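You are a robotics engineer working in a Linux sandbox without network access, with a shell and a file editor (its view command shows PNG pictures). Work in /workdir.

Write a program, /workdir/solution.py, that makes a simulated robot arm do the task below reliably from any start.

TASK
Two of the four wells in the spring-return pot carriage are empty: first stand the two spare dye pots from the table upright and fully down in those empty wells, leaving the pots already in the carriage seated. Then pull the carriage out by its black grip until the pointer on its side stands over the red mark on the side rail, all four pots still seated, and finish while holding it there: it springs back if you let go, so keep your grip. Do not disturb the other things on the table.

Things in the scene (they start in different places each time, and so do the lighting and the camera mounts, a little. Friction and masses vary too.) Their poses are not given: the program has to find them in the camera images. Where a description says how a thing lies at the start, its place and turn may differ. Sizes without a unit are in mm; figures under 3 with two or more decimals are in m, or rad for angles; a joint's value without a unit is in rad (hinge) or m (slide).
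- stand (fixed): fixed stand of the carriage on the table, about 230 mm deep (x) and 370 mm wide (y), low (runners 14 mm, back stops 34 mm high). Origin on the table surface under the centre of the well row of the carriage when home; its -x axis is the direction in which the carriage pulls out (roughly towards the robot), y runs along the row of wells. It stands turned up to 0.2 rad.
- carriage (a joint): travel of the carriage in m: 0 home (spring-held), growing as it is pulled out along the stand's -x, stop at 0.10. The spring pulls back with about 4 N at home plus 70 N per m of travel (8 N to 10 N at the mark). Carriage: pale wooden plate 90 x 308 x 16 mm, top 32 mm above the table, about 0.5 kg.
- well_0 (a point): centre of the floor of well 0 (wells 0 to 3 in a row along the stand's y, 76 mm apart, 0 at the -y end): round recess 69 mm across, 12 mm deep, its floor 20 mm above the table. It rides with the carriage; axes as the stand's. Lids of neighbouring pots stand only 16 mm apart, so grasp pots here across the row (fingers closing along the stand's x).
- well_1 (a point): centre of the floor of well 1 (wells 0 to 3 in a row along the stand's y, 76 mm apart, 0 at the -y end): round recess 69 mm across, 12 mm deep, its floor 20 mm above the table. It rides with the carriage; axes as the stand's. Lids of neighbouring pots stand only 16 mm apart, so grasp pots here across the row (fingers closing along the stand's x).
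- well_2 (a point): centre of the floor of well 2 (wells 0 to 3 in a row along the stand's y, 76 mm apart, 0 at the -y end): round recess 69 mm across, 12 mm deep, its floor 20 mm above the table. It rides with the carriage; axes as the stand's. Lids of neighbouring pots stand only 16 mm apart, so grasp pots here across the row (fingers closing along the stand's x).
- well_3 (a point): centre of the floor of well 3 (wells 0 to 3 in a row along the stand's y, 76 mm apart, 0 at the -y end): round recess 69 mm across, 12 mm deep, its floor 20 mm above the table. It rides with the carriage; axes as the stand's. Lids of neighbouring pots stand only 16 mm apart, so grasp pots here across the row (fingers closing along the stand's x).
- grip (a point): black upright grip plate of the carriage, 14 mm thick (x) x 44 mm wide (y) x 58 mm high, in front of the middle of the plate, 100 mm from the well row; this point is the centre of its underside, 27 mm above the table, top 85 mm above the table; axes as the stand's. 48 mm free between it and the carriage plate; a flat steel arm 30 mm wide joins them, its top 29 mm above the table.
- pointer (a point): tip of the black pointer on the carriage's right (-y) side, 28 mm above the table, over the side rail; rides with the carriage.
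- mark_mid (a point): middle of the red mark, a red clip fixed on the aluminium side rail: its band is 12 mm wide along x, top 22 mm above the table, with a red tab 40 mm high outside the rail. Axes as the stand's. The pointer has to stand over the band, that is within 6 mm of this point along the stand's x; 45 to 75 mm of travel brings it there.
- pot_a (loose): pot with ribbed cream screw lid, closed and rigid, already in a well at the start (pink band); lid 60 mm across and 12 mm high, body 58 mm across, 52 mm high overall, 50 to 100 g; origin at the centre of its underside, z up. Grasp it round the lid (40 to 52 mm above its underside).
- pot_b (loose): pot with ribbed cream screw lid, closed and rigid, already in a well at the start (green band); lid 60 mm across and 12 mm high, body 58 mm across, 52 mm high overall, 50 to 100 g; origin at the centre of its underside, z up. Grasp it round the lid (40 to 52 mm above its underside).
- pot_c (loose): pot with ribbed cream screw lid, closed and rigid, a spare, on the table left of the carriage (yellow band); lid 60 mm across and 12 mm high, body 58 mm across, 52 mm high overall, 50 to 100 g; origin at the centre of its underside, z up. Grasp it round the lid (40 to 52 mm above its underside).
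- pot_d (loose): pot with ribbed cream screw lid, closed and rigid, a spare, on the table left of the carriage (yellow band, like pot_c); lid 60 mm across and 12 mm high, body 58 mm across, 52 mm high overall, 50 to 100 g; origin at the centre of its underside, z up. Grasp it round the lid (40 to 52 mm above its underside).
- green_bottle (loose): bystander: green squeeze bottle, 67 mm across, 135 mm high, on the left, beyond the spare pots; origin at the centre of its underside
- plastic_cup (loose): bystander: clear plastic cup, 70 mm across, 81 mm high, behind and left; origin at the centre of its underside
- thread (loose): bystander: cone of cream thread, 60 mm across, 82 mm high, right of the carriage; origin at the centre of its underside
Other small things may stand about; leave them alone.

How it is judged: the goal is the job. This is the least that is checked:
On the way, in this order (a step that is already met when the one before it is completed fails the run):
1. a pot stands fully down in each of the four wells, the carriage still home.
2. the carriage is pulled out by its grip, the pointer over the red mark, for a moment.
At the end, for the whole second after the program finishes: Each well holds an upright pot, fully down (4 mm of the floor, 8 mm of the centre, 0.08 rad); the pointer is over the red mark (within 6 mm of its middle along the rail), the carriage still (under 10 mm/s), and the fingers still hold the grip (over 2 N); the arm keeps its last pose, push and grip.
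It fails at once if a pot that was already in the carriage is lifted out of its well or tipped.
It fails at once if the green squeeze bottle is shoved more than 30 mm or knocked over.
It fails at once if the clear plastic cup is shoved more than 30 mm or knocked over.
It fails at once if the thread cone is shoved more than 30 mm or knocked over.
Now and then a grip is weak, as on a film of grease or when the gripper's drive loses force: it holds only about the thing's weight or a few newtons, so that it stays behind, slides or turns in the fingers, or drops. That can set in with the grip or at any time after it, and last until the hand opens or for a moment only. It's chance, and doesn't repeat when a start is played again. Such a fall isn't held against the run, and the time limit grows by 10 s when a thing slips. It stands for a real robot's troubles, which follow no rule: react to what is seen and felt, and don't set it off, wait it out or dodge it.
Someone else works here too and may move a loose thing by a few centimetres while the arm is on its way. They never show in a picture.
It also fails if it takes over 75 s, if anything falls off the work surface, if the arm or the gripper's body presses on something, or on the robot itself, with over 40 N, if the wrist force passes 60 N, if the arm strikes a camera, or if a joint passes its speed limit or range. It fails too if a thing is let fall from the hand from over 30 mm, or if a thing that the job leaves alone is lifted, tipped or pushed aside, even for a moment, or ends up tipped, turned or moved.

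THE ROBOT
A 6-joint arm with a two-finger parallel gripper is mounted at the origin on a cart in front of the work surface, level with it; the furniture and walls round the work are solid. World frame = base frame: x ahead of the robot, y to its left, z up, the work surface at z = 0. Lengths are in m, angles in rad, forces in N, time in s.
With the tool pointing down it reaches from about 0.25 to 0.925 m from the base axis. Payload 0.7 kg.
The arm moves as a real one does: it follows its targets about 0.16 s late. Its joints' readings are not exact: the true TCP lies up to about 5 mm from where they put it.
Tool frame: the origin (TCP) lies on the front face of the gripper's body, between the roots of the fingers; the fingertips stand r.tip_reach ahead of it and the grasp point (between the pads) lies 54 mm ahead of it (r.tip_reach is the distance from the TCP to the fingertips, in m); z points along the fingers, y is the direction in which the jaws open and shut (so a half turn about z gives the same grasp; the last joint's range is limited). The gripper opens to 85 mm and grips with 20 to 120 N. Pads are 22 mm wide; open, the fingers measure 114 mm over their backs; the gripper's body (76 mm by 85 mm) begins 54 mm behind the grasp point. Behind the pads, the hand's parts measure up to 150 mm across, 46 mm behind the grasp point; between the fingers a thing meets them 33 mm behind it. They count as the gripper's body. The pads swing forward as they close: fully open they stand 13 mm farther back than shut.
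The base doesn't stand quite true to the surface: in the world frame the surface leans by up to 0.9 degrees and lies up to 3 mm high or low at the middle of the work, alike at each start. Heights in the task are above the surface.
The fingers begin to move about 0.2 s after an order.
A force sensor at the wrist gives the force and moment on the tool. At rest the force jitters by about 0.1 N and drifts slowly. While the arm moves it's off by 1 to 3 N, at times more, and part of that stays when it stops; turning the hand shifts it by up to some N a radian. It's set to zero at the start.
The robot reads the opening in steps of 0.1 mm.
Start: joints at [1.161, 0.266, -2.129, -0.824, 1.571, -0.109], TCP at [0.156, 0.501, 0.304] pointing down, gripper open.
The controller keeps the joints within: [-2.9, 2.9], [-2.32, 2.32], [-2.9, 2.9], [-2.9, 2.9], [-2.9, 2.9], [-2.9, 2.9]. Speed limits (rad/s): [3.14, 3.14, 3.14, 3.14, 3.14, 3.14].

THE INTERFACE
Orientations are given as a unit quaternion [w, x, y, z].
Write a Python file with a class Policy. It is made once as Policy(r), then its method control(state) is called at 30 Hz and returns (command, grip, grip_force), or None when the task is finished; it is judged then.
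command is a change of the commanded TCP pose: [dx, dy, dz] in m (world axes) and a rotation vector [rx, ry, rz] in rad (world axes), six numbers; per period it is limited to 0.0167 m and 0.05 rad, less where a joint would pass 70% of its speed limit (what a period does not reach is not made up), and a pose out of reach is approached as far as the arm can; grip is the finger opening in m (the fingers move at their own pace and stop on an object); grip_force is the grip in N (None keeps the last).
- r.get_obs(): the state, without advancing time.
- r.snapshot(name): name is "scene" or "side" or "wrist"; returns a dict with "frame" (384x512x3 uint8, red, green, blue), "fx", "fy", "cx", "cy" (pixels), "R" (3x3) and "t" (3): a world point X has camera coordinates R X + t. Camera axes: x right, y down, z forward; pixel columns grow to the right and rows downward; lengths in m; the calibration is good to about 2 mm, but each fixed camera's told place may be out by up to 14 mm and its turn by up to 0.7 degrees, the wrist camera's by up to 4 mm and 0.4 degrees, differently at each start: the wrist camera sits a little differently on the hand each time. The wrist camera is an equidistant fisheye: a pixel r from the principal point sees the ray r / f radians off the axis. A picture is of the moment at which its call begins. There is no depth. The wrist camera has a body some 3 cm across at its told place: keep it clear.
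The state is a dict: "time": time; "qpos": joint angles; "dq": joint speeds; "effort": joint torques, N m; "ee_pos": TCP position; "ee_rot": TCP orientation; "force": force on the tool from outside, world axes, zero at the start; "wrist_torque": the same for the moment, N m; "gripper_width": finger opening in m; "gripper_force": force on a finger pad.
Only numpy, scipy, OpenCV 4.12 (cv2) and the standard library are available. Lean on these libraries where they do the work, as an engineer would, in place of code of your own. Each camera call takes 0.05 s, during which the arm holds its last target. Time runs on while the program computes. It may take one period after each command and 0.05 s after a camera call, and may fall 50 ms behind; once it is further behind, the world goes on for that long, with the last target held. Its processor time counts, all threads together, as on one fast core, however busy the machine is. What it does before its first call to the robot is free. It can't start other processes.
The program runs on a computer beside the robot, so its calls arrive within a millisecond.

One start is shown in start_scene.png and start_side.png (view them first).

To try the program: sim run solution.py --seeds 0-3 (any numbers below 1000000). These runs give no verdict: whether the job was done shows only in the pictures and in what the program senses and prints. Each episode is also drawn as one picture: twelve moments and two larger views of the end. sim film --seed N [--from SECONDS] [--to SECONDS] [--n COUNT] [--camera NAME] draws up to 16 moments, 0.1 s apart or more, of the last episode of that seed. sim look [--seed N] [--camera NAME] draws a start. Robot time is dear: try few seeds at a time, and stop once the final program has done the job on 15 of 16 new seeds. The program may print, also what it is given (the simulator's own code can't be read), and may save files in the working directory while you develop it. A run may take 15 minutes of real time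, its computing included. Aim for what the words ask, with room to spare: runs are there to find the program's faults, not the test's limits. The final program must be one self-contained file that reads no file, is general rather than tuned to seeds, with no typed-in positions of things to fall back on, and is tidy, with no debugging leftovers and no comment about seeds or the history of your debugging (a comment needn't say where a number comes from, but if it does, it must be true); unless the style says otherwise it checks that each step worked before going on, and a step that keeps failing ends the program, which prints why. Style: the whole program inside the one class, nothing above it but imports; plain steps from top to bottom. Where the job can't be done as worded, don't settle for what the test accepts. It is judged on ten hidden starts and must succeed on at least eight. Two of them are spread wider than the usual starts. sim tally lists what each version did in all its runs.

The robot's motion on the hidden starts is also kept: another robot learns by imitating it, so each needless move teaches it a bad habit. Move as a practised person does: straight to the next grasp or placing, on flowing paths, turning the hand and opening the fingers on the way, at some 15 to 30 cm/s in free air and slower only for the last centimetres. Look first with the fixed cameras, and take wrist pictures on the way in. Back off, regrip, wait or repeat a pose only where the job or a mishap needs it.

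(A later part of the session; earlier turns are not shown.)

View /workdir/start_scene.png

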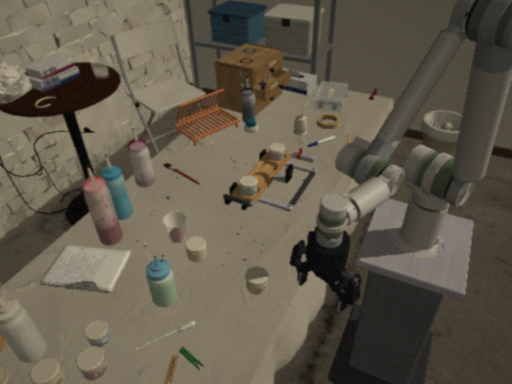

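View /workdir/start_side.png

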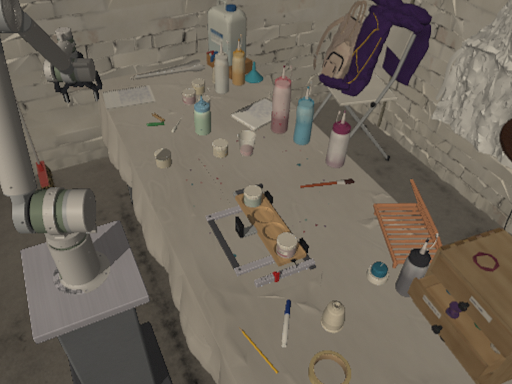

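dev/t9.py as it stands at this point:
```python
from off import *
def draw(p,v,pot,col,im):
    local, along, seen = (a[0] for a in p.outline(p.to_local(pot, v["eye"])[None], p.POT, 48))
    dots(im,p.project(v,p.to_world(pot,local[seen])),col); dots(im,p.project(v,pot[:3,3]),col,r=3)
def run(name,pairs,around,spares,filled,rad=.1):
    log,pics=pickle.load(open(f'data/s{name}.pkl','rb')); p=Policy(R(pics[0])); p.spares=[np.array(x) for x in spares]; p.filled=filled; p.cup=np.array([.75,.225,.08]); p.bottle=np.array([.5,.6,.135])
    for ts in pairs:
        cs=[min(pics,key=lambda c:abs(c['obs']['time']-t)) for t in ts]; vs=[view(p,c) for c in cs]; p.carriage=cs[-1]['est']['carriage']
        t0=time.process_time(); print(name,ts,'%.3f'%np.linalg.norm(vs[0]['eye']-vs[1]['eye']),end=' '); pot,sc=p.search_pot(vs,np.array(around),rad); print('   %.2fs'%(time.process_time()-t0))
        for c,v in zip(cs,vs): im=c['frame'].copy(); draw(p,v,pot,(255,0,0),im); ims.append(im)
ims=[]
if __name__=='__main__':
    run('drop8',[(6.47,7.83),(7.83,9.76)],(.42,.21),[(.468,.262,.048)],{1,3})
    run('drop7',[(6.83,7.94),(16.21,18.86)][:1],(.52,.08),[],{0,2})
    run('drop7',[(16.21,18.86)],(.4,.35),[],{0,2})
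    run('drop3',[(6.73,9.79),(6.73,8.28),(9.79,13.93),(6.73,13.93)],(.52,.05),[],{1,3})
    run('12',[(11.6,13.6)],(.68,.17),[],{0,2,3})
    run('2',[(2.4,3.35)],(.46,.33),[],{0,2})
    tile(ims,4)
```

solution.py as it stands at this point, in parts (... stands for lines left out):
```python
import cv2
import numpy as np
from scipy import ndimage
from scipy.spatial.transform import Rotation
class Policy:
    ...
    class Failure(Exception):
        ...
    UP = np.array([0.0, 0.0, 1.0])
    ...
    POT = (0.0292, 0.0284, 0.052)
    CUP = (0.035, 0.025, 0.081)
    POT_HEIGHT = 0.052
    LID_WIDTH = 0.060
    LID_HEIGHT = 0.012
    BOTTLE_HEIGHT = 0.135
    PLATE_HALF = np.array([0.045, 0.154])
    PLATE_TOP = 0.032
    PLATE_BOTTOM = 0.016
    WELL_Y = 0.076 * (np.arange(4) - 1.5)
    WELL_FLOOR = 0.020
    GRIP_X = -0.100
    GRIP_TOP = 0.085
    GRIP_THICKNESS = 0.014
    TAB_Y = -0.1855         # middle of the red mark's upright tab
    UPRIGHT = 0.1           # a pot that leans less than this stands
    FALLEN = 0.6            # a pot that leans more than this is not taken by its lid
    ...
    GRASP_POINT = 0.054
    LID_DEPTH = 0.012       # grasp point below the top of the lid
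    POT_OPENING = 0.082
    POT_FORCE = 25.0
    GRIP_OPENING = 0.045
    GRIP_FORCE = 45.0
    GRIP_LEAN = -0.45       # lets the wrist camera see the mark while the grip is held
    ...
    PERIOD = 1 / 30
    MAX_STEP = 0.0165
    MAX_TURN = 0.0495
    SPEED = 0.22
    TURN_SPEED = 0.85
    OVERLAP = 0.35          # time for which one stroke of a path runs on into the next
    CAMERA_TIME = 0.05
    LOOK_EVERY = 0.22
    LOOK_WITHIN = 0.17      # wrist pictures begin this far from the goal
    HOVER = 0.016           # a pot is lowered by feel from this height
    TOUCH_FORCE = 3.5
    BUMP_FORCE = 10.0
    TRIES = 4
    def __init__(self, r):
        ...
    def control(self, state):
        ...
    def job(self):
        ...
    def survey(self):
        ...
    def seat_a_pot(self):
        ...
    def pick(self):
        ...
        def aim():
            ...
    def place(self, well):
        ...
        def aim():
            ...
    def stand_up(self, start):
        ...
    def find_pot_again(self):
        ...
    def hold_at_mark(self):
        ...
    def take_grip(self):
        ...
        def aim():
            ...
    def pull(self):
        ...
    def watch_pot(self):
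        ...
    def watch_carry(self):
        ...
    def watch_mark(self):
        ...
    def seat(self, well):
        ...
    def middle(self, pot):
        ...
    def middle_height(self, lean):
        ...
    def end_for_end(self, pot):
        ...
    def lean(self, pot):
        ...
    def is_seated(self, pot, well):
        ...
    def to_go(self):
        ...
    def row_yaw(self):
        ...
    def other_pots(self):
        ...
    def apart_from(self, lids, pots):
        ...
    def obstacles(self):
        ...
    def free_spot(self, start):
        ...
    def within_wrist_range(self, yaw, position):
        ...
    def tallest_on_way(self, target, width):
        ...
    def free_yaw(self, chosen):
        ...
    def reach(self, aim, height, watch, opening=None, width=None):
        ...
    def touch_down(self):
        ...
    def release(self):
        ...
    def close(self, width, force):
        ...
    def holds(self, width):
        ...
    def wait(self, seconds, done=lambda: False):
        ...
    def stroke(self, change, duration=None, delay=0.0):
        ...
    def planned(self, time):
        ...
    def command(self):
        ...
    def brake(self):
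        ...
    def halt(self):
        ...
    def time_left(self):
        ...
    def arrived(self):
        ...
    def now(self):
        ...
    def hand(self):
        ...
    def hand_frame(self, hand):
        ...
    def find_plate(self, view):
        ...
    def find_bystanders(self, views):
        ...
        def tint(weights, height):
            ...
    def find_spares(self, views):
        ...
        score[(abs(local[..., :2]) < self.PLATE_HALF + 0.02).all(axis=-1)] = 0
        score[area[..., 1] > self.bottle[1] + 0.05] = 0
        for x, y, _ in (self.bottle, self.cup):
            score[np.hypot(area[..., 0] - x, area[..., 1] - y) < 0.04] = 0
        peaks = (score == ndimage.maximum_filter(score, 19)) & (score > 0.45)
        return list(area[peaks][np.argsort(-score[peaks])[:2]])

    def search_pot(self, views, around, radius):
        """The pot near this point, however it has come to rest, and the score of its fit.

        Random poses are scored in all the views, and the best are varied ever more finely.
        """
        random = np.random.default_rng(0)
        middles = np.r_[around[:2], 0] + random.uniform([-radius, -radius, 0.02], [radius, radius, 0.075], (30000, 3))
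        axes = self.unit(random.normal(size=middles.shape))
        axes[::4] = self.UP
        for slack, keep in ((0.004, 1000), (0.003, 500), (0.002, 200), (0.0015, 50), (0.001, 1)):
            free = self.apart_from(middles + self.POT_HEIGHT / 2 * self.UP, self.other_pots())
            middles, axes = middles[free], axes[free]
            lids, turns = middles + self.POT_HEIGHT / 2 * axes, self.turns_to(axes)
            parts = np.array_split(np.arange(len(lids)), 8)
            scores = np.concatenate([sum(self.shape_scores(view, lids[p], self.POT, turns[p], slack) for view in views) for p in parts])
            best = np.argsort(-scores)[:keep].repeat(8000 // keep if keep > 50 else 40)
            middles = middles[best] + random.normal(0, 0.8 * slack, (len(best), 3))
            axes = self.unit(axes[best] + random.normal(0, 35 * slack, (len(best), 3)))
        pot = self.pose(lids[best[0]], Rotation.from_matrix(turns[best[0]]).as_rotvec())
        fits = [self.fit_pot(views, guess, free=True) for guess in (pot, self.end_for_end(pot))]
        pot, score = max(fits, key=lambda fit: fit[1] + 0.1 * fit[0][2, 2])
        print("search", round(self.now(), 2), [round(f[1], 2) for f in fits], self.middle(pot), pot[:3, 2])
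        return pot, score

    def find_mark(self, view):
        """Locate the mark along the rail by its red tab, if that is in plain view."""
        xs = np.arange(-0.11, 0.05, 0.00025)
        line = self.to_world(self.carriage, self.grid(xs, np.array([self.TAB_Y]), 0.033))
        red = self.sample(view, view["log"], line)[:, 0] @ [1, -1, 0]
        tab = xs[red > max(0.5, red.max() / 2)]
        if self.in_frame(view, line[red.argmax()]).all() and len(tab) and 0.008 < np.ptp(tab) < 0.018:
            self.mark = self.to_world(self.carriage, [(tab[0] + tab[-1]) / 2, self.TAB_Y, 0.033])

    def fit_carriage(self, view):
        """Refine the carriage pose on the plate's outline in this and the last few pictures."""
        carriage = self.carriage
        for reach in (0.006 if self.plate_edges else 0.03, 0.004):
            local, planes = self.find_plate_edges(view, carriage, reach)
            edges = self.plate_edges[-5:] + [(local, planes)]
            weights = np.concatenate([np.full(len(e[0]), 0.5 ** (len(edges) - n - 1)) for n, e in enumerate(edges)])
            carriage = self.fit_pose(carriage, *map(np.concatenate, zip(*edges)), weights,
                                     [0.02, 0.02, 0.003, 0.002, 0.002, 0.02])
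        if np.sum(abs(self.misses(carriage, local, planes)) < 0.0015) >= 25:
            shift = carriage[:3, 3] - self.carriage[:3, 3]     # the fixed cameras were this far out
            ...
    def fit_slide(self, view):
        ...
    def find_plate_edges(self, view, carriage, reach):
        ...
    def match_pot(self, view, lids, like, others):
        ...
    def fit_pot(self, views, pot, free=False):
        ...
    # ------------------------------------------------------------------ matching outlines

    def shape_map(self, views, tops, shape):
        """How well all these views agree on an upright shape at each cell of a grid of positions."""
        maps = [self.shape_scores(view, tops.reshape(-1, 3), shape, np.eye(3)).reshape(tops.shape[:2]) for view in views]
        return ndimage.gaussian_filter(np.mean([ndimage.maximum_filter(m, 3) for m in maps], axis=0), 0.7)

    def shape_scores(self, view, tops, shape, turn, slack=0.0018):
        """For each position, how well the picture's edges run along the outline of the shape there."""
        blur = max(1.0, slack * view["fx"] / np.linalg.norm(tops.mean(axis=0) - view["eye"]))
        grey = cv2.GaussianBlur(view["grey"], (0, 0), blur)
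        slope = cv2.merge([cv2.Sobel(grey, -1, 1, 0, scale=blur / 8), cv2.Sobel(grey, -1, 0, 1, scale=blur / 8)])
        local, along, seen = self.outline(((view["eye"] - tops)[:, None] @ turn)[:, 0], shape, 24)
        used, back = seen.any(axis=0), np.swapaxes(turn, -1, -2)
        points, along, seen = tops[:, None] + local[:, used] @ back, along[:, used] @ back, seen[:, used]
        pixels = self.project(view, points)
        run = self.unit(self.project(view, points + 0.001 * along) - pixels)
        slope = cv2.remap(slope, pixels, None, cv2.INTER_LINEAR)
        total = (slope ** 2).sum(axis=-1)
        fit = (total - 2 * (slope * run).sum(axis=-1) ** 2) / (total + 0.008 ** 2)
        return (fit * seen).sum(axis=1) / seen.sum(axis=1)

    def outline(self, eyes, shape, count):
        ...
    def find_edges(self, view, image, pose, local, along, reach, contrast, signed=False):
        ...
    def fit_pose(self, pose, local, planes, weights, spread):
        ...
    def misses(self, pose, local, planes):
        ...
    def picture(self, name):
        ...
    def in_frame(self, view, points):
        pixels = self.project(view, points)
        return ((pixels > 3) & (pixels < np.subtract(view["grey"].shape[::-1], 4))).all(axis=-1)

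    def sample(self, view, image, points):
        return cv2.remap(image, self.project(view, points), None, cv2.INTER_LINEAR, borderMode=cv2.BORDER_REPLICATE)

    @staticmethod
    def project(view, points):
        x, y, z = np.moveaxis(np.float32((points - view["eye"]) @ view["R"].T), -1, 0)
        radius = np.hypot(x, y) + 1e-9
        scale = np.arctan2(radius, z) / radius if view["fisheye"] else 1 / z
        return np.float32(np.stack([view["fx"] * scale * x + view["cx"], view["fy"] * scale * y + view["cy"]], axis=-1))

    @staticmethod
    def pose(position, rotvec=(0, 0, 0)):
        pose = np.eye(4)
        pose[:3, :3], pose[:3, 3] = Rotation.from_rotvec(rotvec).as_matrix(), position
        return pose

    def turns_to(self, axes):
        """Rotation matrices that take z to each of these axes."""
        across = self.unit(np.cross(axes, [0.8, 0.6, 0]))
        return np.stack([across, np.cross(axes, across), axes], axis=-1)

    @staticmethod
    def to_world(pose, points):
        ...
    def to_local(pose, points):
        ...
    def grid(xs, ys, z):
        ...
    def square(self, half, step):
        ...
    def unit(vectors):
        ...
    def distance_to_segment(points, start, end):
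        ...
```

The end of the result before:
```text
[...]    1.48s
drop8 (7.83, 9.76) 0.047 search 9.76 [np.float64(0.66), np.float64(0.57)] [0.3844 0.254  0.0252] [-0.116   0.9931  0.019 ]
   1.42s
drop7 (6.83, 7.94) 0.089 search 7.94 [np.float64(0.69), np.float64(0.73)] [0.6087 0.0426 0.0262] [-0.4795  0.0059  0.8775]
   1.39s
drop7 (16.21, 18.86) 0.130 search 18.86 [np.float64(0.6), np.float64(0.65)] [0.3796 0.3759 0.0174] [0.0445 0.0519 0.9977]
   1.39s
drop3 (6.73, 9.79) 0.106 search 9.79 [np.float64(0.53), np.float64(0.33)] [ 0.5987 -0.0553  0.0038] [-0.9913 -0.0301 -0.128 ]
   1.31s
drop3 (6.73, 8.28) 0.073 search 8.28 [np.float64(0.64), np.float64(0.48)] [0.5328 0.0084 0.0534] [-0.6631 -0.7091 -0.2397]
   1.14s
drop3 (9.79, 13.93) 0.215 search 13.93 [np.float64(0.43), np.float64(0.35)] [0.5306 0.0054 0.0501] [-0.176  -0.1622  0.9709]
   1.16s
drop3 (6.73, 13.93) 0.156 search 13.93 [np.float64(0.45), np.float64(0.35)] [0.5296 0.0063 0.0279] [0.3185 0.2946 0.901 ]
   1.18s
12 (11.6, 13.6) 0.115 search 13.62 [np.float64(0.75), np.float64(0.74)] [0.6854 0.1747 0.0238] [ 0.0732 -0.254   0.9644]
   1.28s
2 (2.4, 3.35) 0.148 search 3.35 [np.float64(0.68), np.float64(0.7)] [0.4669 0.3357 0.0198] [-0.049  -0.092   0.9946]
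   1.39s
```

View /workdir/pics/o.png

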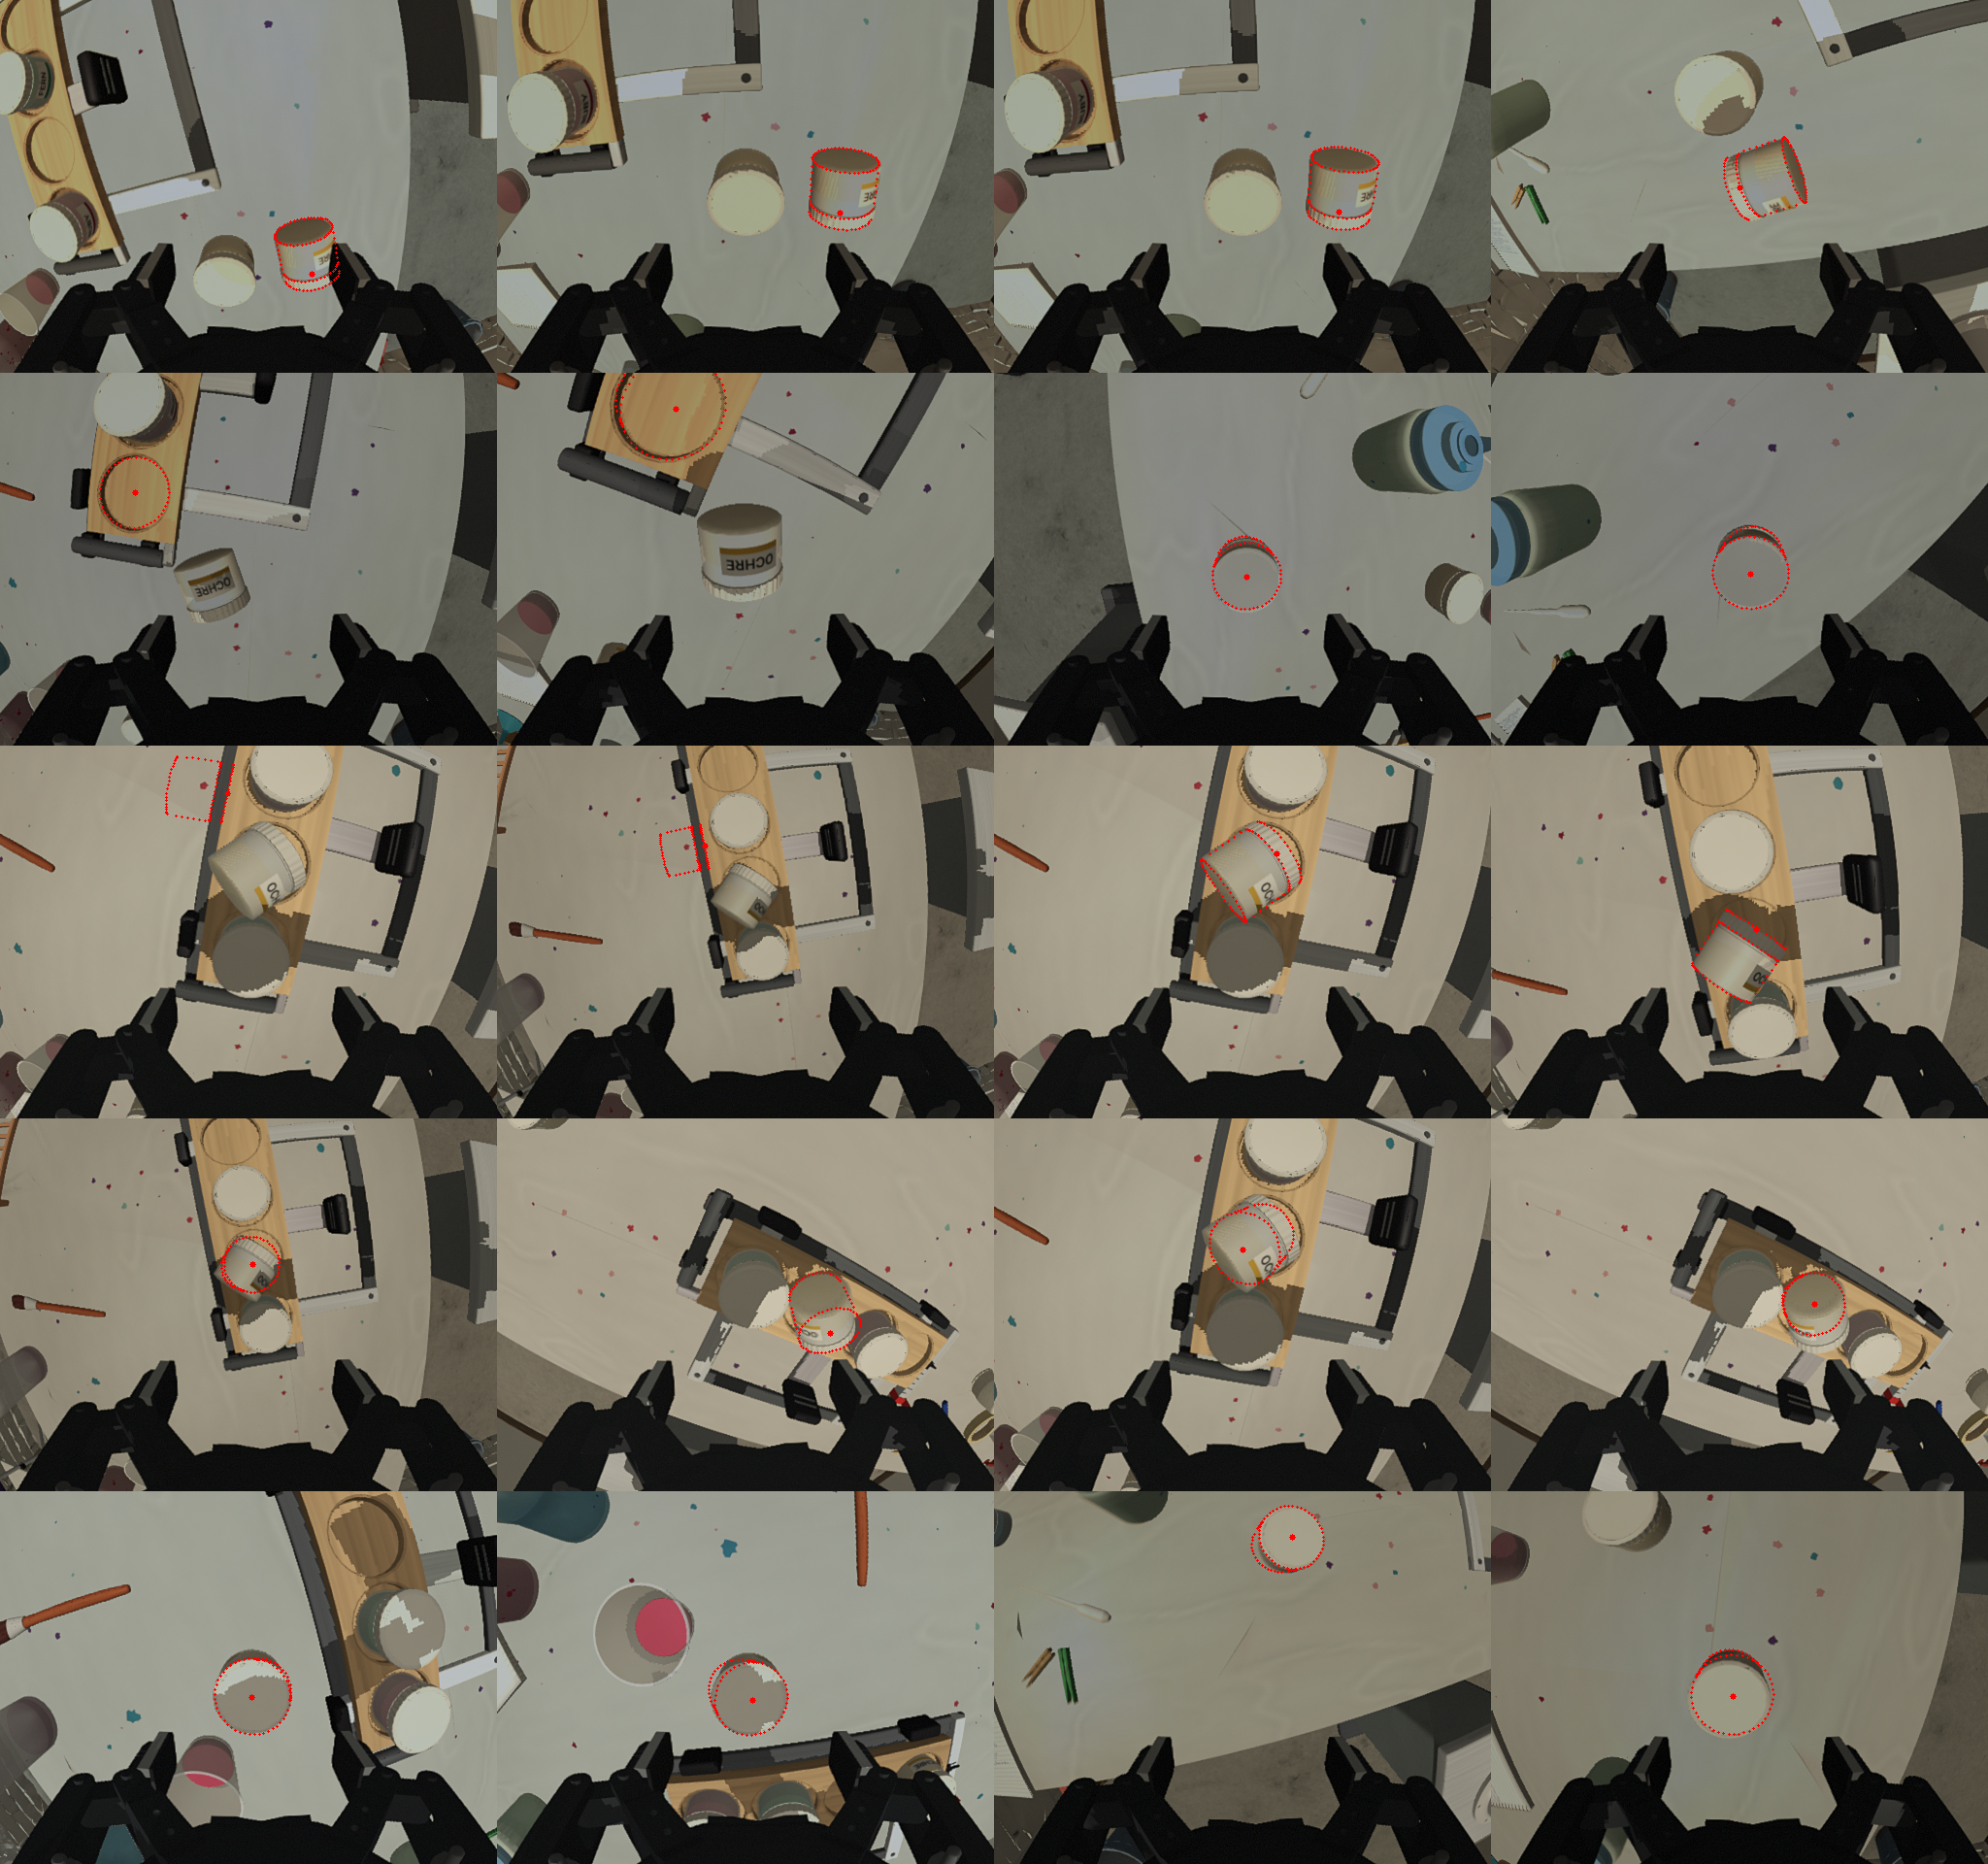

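```bash
cd /workdir; python3 - <<'E'
s=open('solution.py').read()
def rep(a,b,n=1):
    global s
    assert s.count(a)==n,(s.count(a),a)
    s=s.replace(a,b)
def block(a,b,new):
    global s
    i=s.index(a); j=s.index(b,i); s=s[:i]+new+s[j:]
block('    def search_pot','    def find_mark','''    def search_pot(self, views, around, radius):
        """The pot near this point, however it has come to rest, and the score of its fit.

        Random poses are scored in all the views, and the best of them varied ever more finely.
        """
        views = [dict(view, grey=view["log"][..., 2]) for view in views]     # in blue, pots stand out from wood
        random = np.random.default_rng(0)
        middles = np.r_[around[:2], 0] + random.uniform([-radius, -radius, 0.02], [radius, radius, 0.07], (20, 1000, 3))
        axes = self.unit(random.normal(size=middles.shape))
        scores = np.array([self.rest_scores(views, *batch, 0.004) for batch in zip(middles, axes)])
        for slack, keep in ((0.004, 500), (0.003, 300), (0.003, 200), (0.002, 100), (0.002, 60), (0.0015, 30), (0.001, 30)):
            best = np.argsort(-scores.ravel())[:keep]
            steps = np.r_[0, np.full(15, slack)][:, None, None]
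            middles = middles.reshape(-1, 3)[best] + steps * random.normal(0, 0.8, (16, keep, 3))
            axes = self.unit(axes.reshape(-1, 3)[best] + steps * random.normal(0, 35, (16, keep, 3)))
            scores = self.rest_scores(views, middles.reshape(-1, 3), axes.reshape(-1, 3), slack).reshape(16, keep)
            middles, axes, scores = (a[scores.argmax(axis=0), np.arange(keep)] for a in (middles, axes, scores))
        middle, axis = middles[scores.argmax()], axes[scores.argmax()]
        pot = self.pose(middle + self.POT_HEIGHT / 2 * axis, Rotation.align_vectors(axis, self.UP)[0].as_rotvec())
        fits = [self.fit_pot(views, guess, free=True) for guess in (pot, self.end_for_end(pot))]
        pot, score = max(fits, key=lambda fit: fit[1] + 0.1 * fit[0][2, 2])
        print("search", round(self.now(), 2), round(scores.max(), 2), [round(f[1], 2) for f in fits], self.middle(pot), pot[:3, 2])
        return pot, score

    def rest_scores(self, views, middles, axes, slack):
        """Scores for a pot with these middles and axes: its outline must show, and no wood or black inside."""
        across = self.unit(np.cross(axes, [0.8, 0.6, 0]))
        turns = np.stack([across, np.cross(axes, across), axes], axis=-1)
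        inside = middles[:, None] + 0.02 * np.r_[np.eye(3), -np.eye(3)]
        scores = -1.0 * ~self.apart_from(middles + self.POT_HEIGHT / 2 * self.UP, self.other_pots())
        for view in views:
            cloth = np.median(view["log"][:200:4, ::4], axis=(0, 1))
            colours = self.sample(view, view["log"], inside) - cloth
            foreign = (colours @ [0.5, 0.5, -1] > 0.22) | (colours.mean(axis=-1) < -0.9)
            outline = self.shape_scores(view, middles + self.POT_HEIGHT / 2 * axes, self.POT, turns, slack, doubt=20)
            scores += (outline - 0.5 * foreign.mean(axis=1)) / len(views)
        return scores

''')
block('    def turns_to','    @staticmethod\n    def to_world','')
rep("turn, slack=0.0018):","turn, slack=0.0018, doubt=0):")
rep("/ seen.sum(axis=1)","/ (seen.sum(axis=1) + doubt)")
open('solution.py','w').write(s)
E
sed -i 's/,(9.79,13.93),(6.73,13.93)\]/,(7.47,7.79),(14.56,15.19)]/' dev/t9.py; python3 dev/t9.py
```

View /workdir/pics/o.png

```text
drop8 (6.47, 7.83) 0.077 search 7.83 0.31 [np.float64(0.72), np.float64(0.59)] [0.3854 0.2556 0.0236] [-0.1242  0.9921  0.0183]
   1.26s
drop8 (7.83, 9.76) 0.047 search 9.76 0.37 [np.float64(0.42), np.float64(0.45)] [0.3154 0.305  0.0216] [-0.7148  0.001   0.6994]
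   1.00s
drop7 (6.83, 7.94) 0.089 search 7.94 0.43 [np.float64(0.67), np.float64(0.7)] [0.5334 0.1261 0.0246] [ 0.3551 -0.9338 -0.044 ]
   1.01s
drop7 (16.21, 18.86) 0.130 search 18.86 0.46 [np.float64(0.59), np.float64(0.65)] [0.3792 0.375  0.0169] [0.0486 0.0288 0.9984]
   0.98s
drop3 (6.73, 9.79) 0.106 search 9.79 0.43 [np.float64(0.5), np.float64(0.27)] [0.5435 0.1375 0.0619] [ 0.0148 -0.9052 -0.4247]
   0.97s
drop3 (6.73, 8.28) 0.073 search 8.28 0.53 [np.float64(0.72), np.float64(0.52)] [0.5329 0.0083 0.0531] [-0.6627 -0.7096 -0.2396]
   1.07s
drop3 (7.47, 7.79) 0.049 search 7.79 0.47 [np.float64(0.76), np.float64(0.57)] [0.5322 0.0084 0.0526] [-0.664  -0.7192 -0.2045]
   1.03s
drop3 (14.56, 15.19) 0.056 search 15.19 0.35 [np.float64(0.35), np.float64(0.29)] [0.4292 0.0658 0.0228] [ 0.0341 -0.9067  0.4205]
   1.03s
12 (11.6, 13.6) 0.115 search 13.62 0.54 [np.float64(0.78), np.float64(0.72)] [0.6856 0.173  0.0227] [ 0.075  -0.1592  0.9844]
   1.01s
2 (2.4, 3.35) 0.148 search 3.35 0.5 [np.float64(0.72), np.float64(0.73)] [0.4672 0.3358 0.0199] [-0.0743 -0.0863  0.9935]
   0.99s
```

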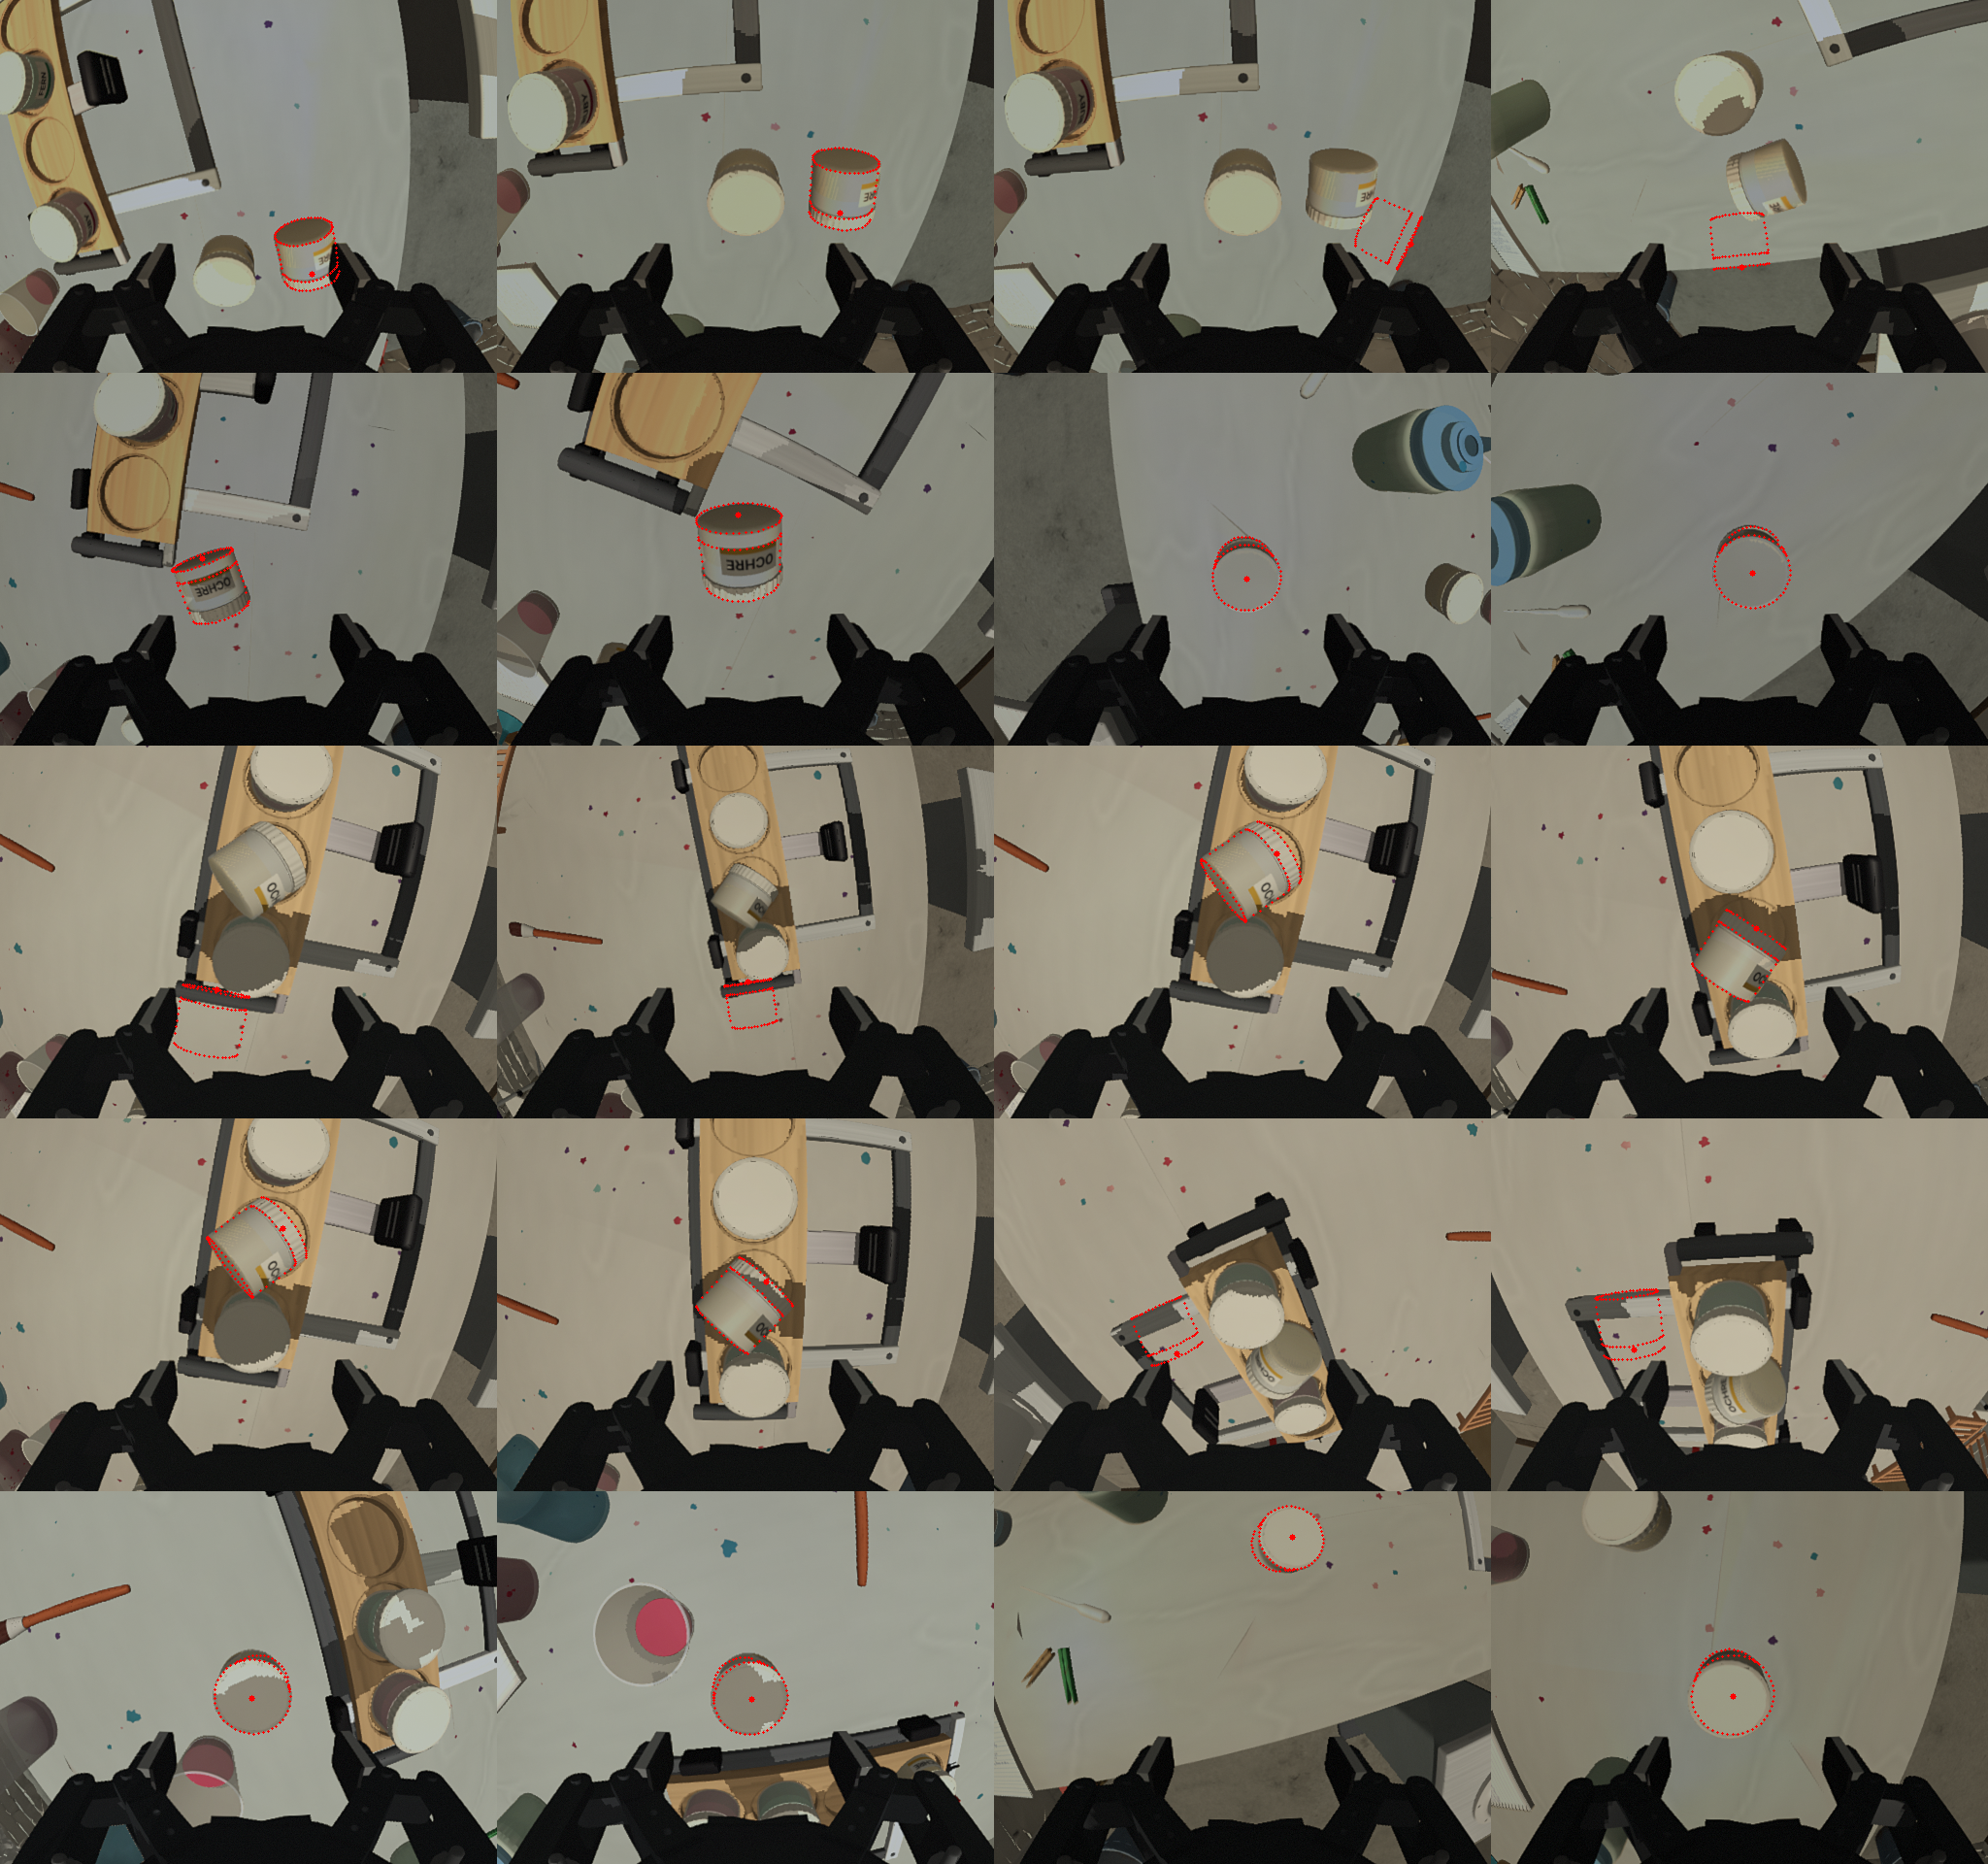

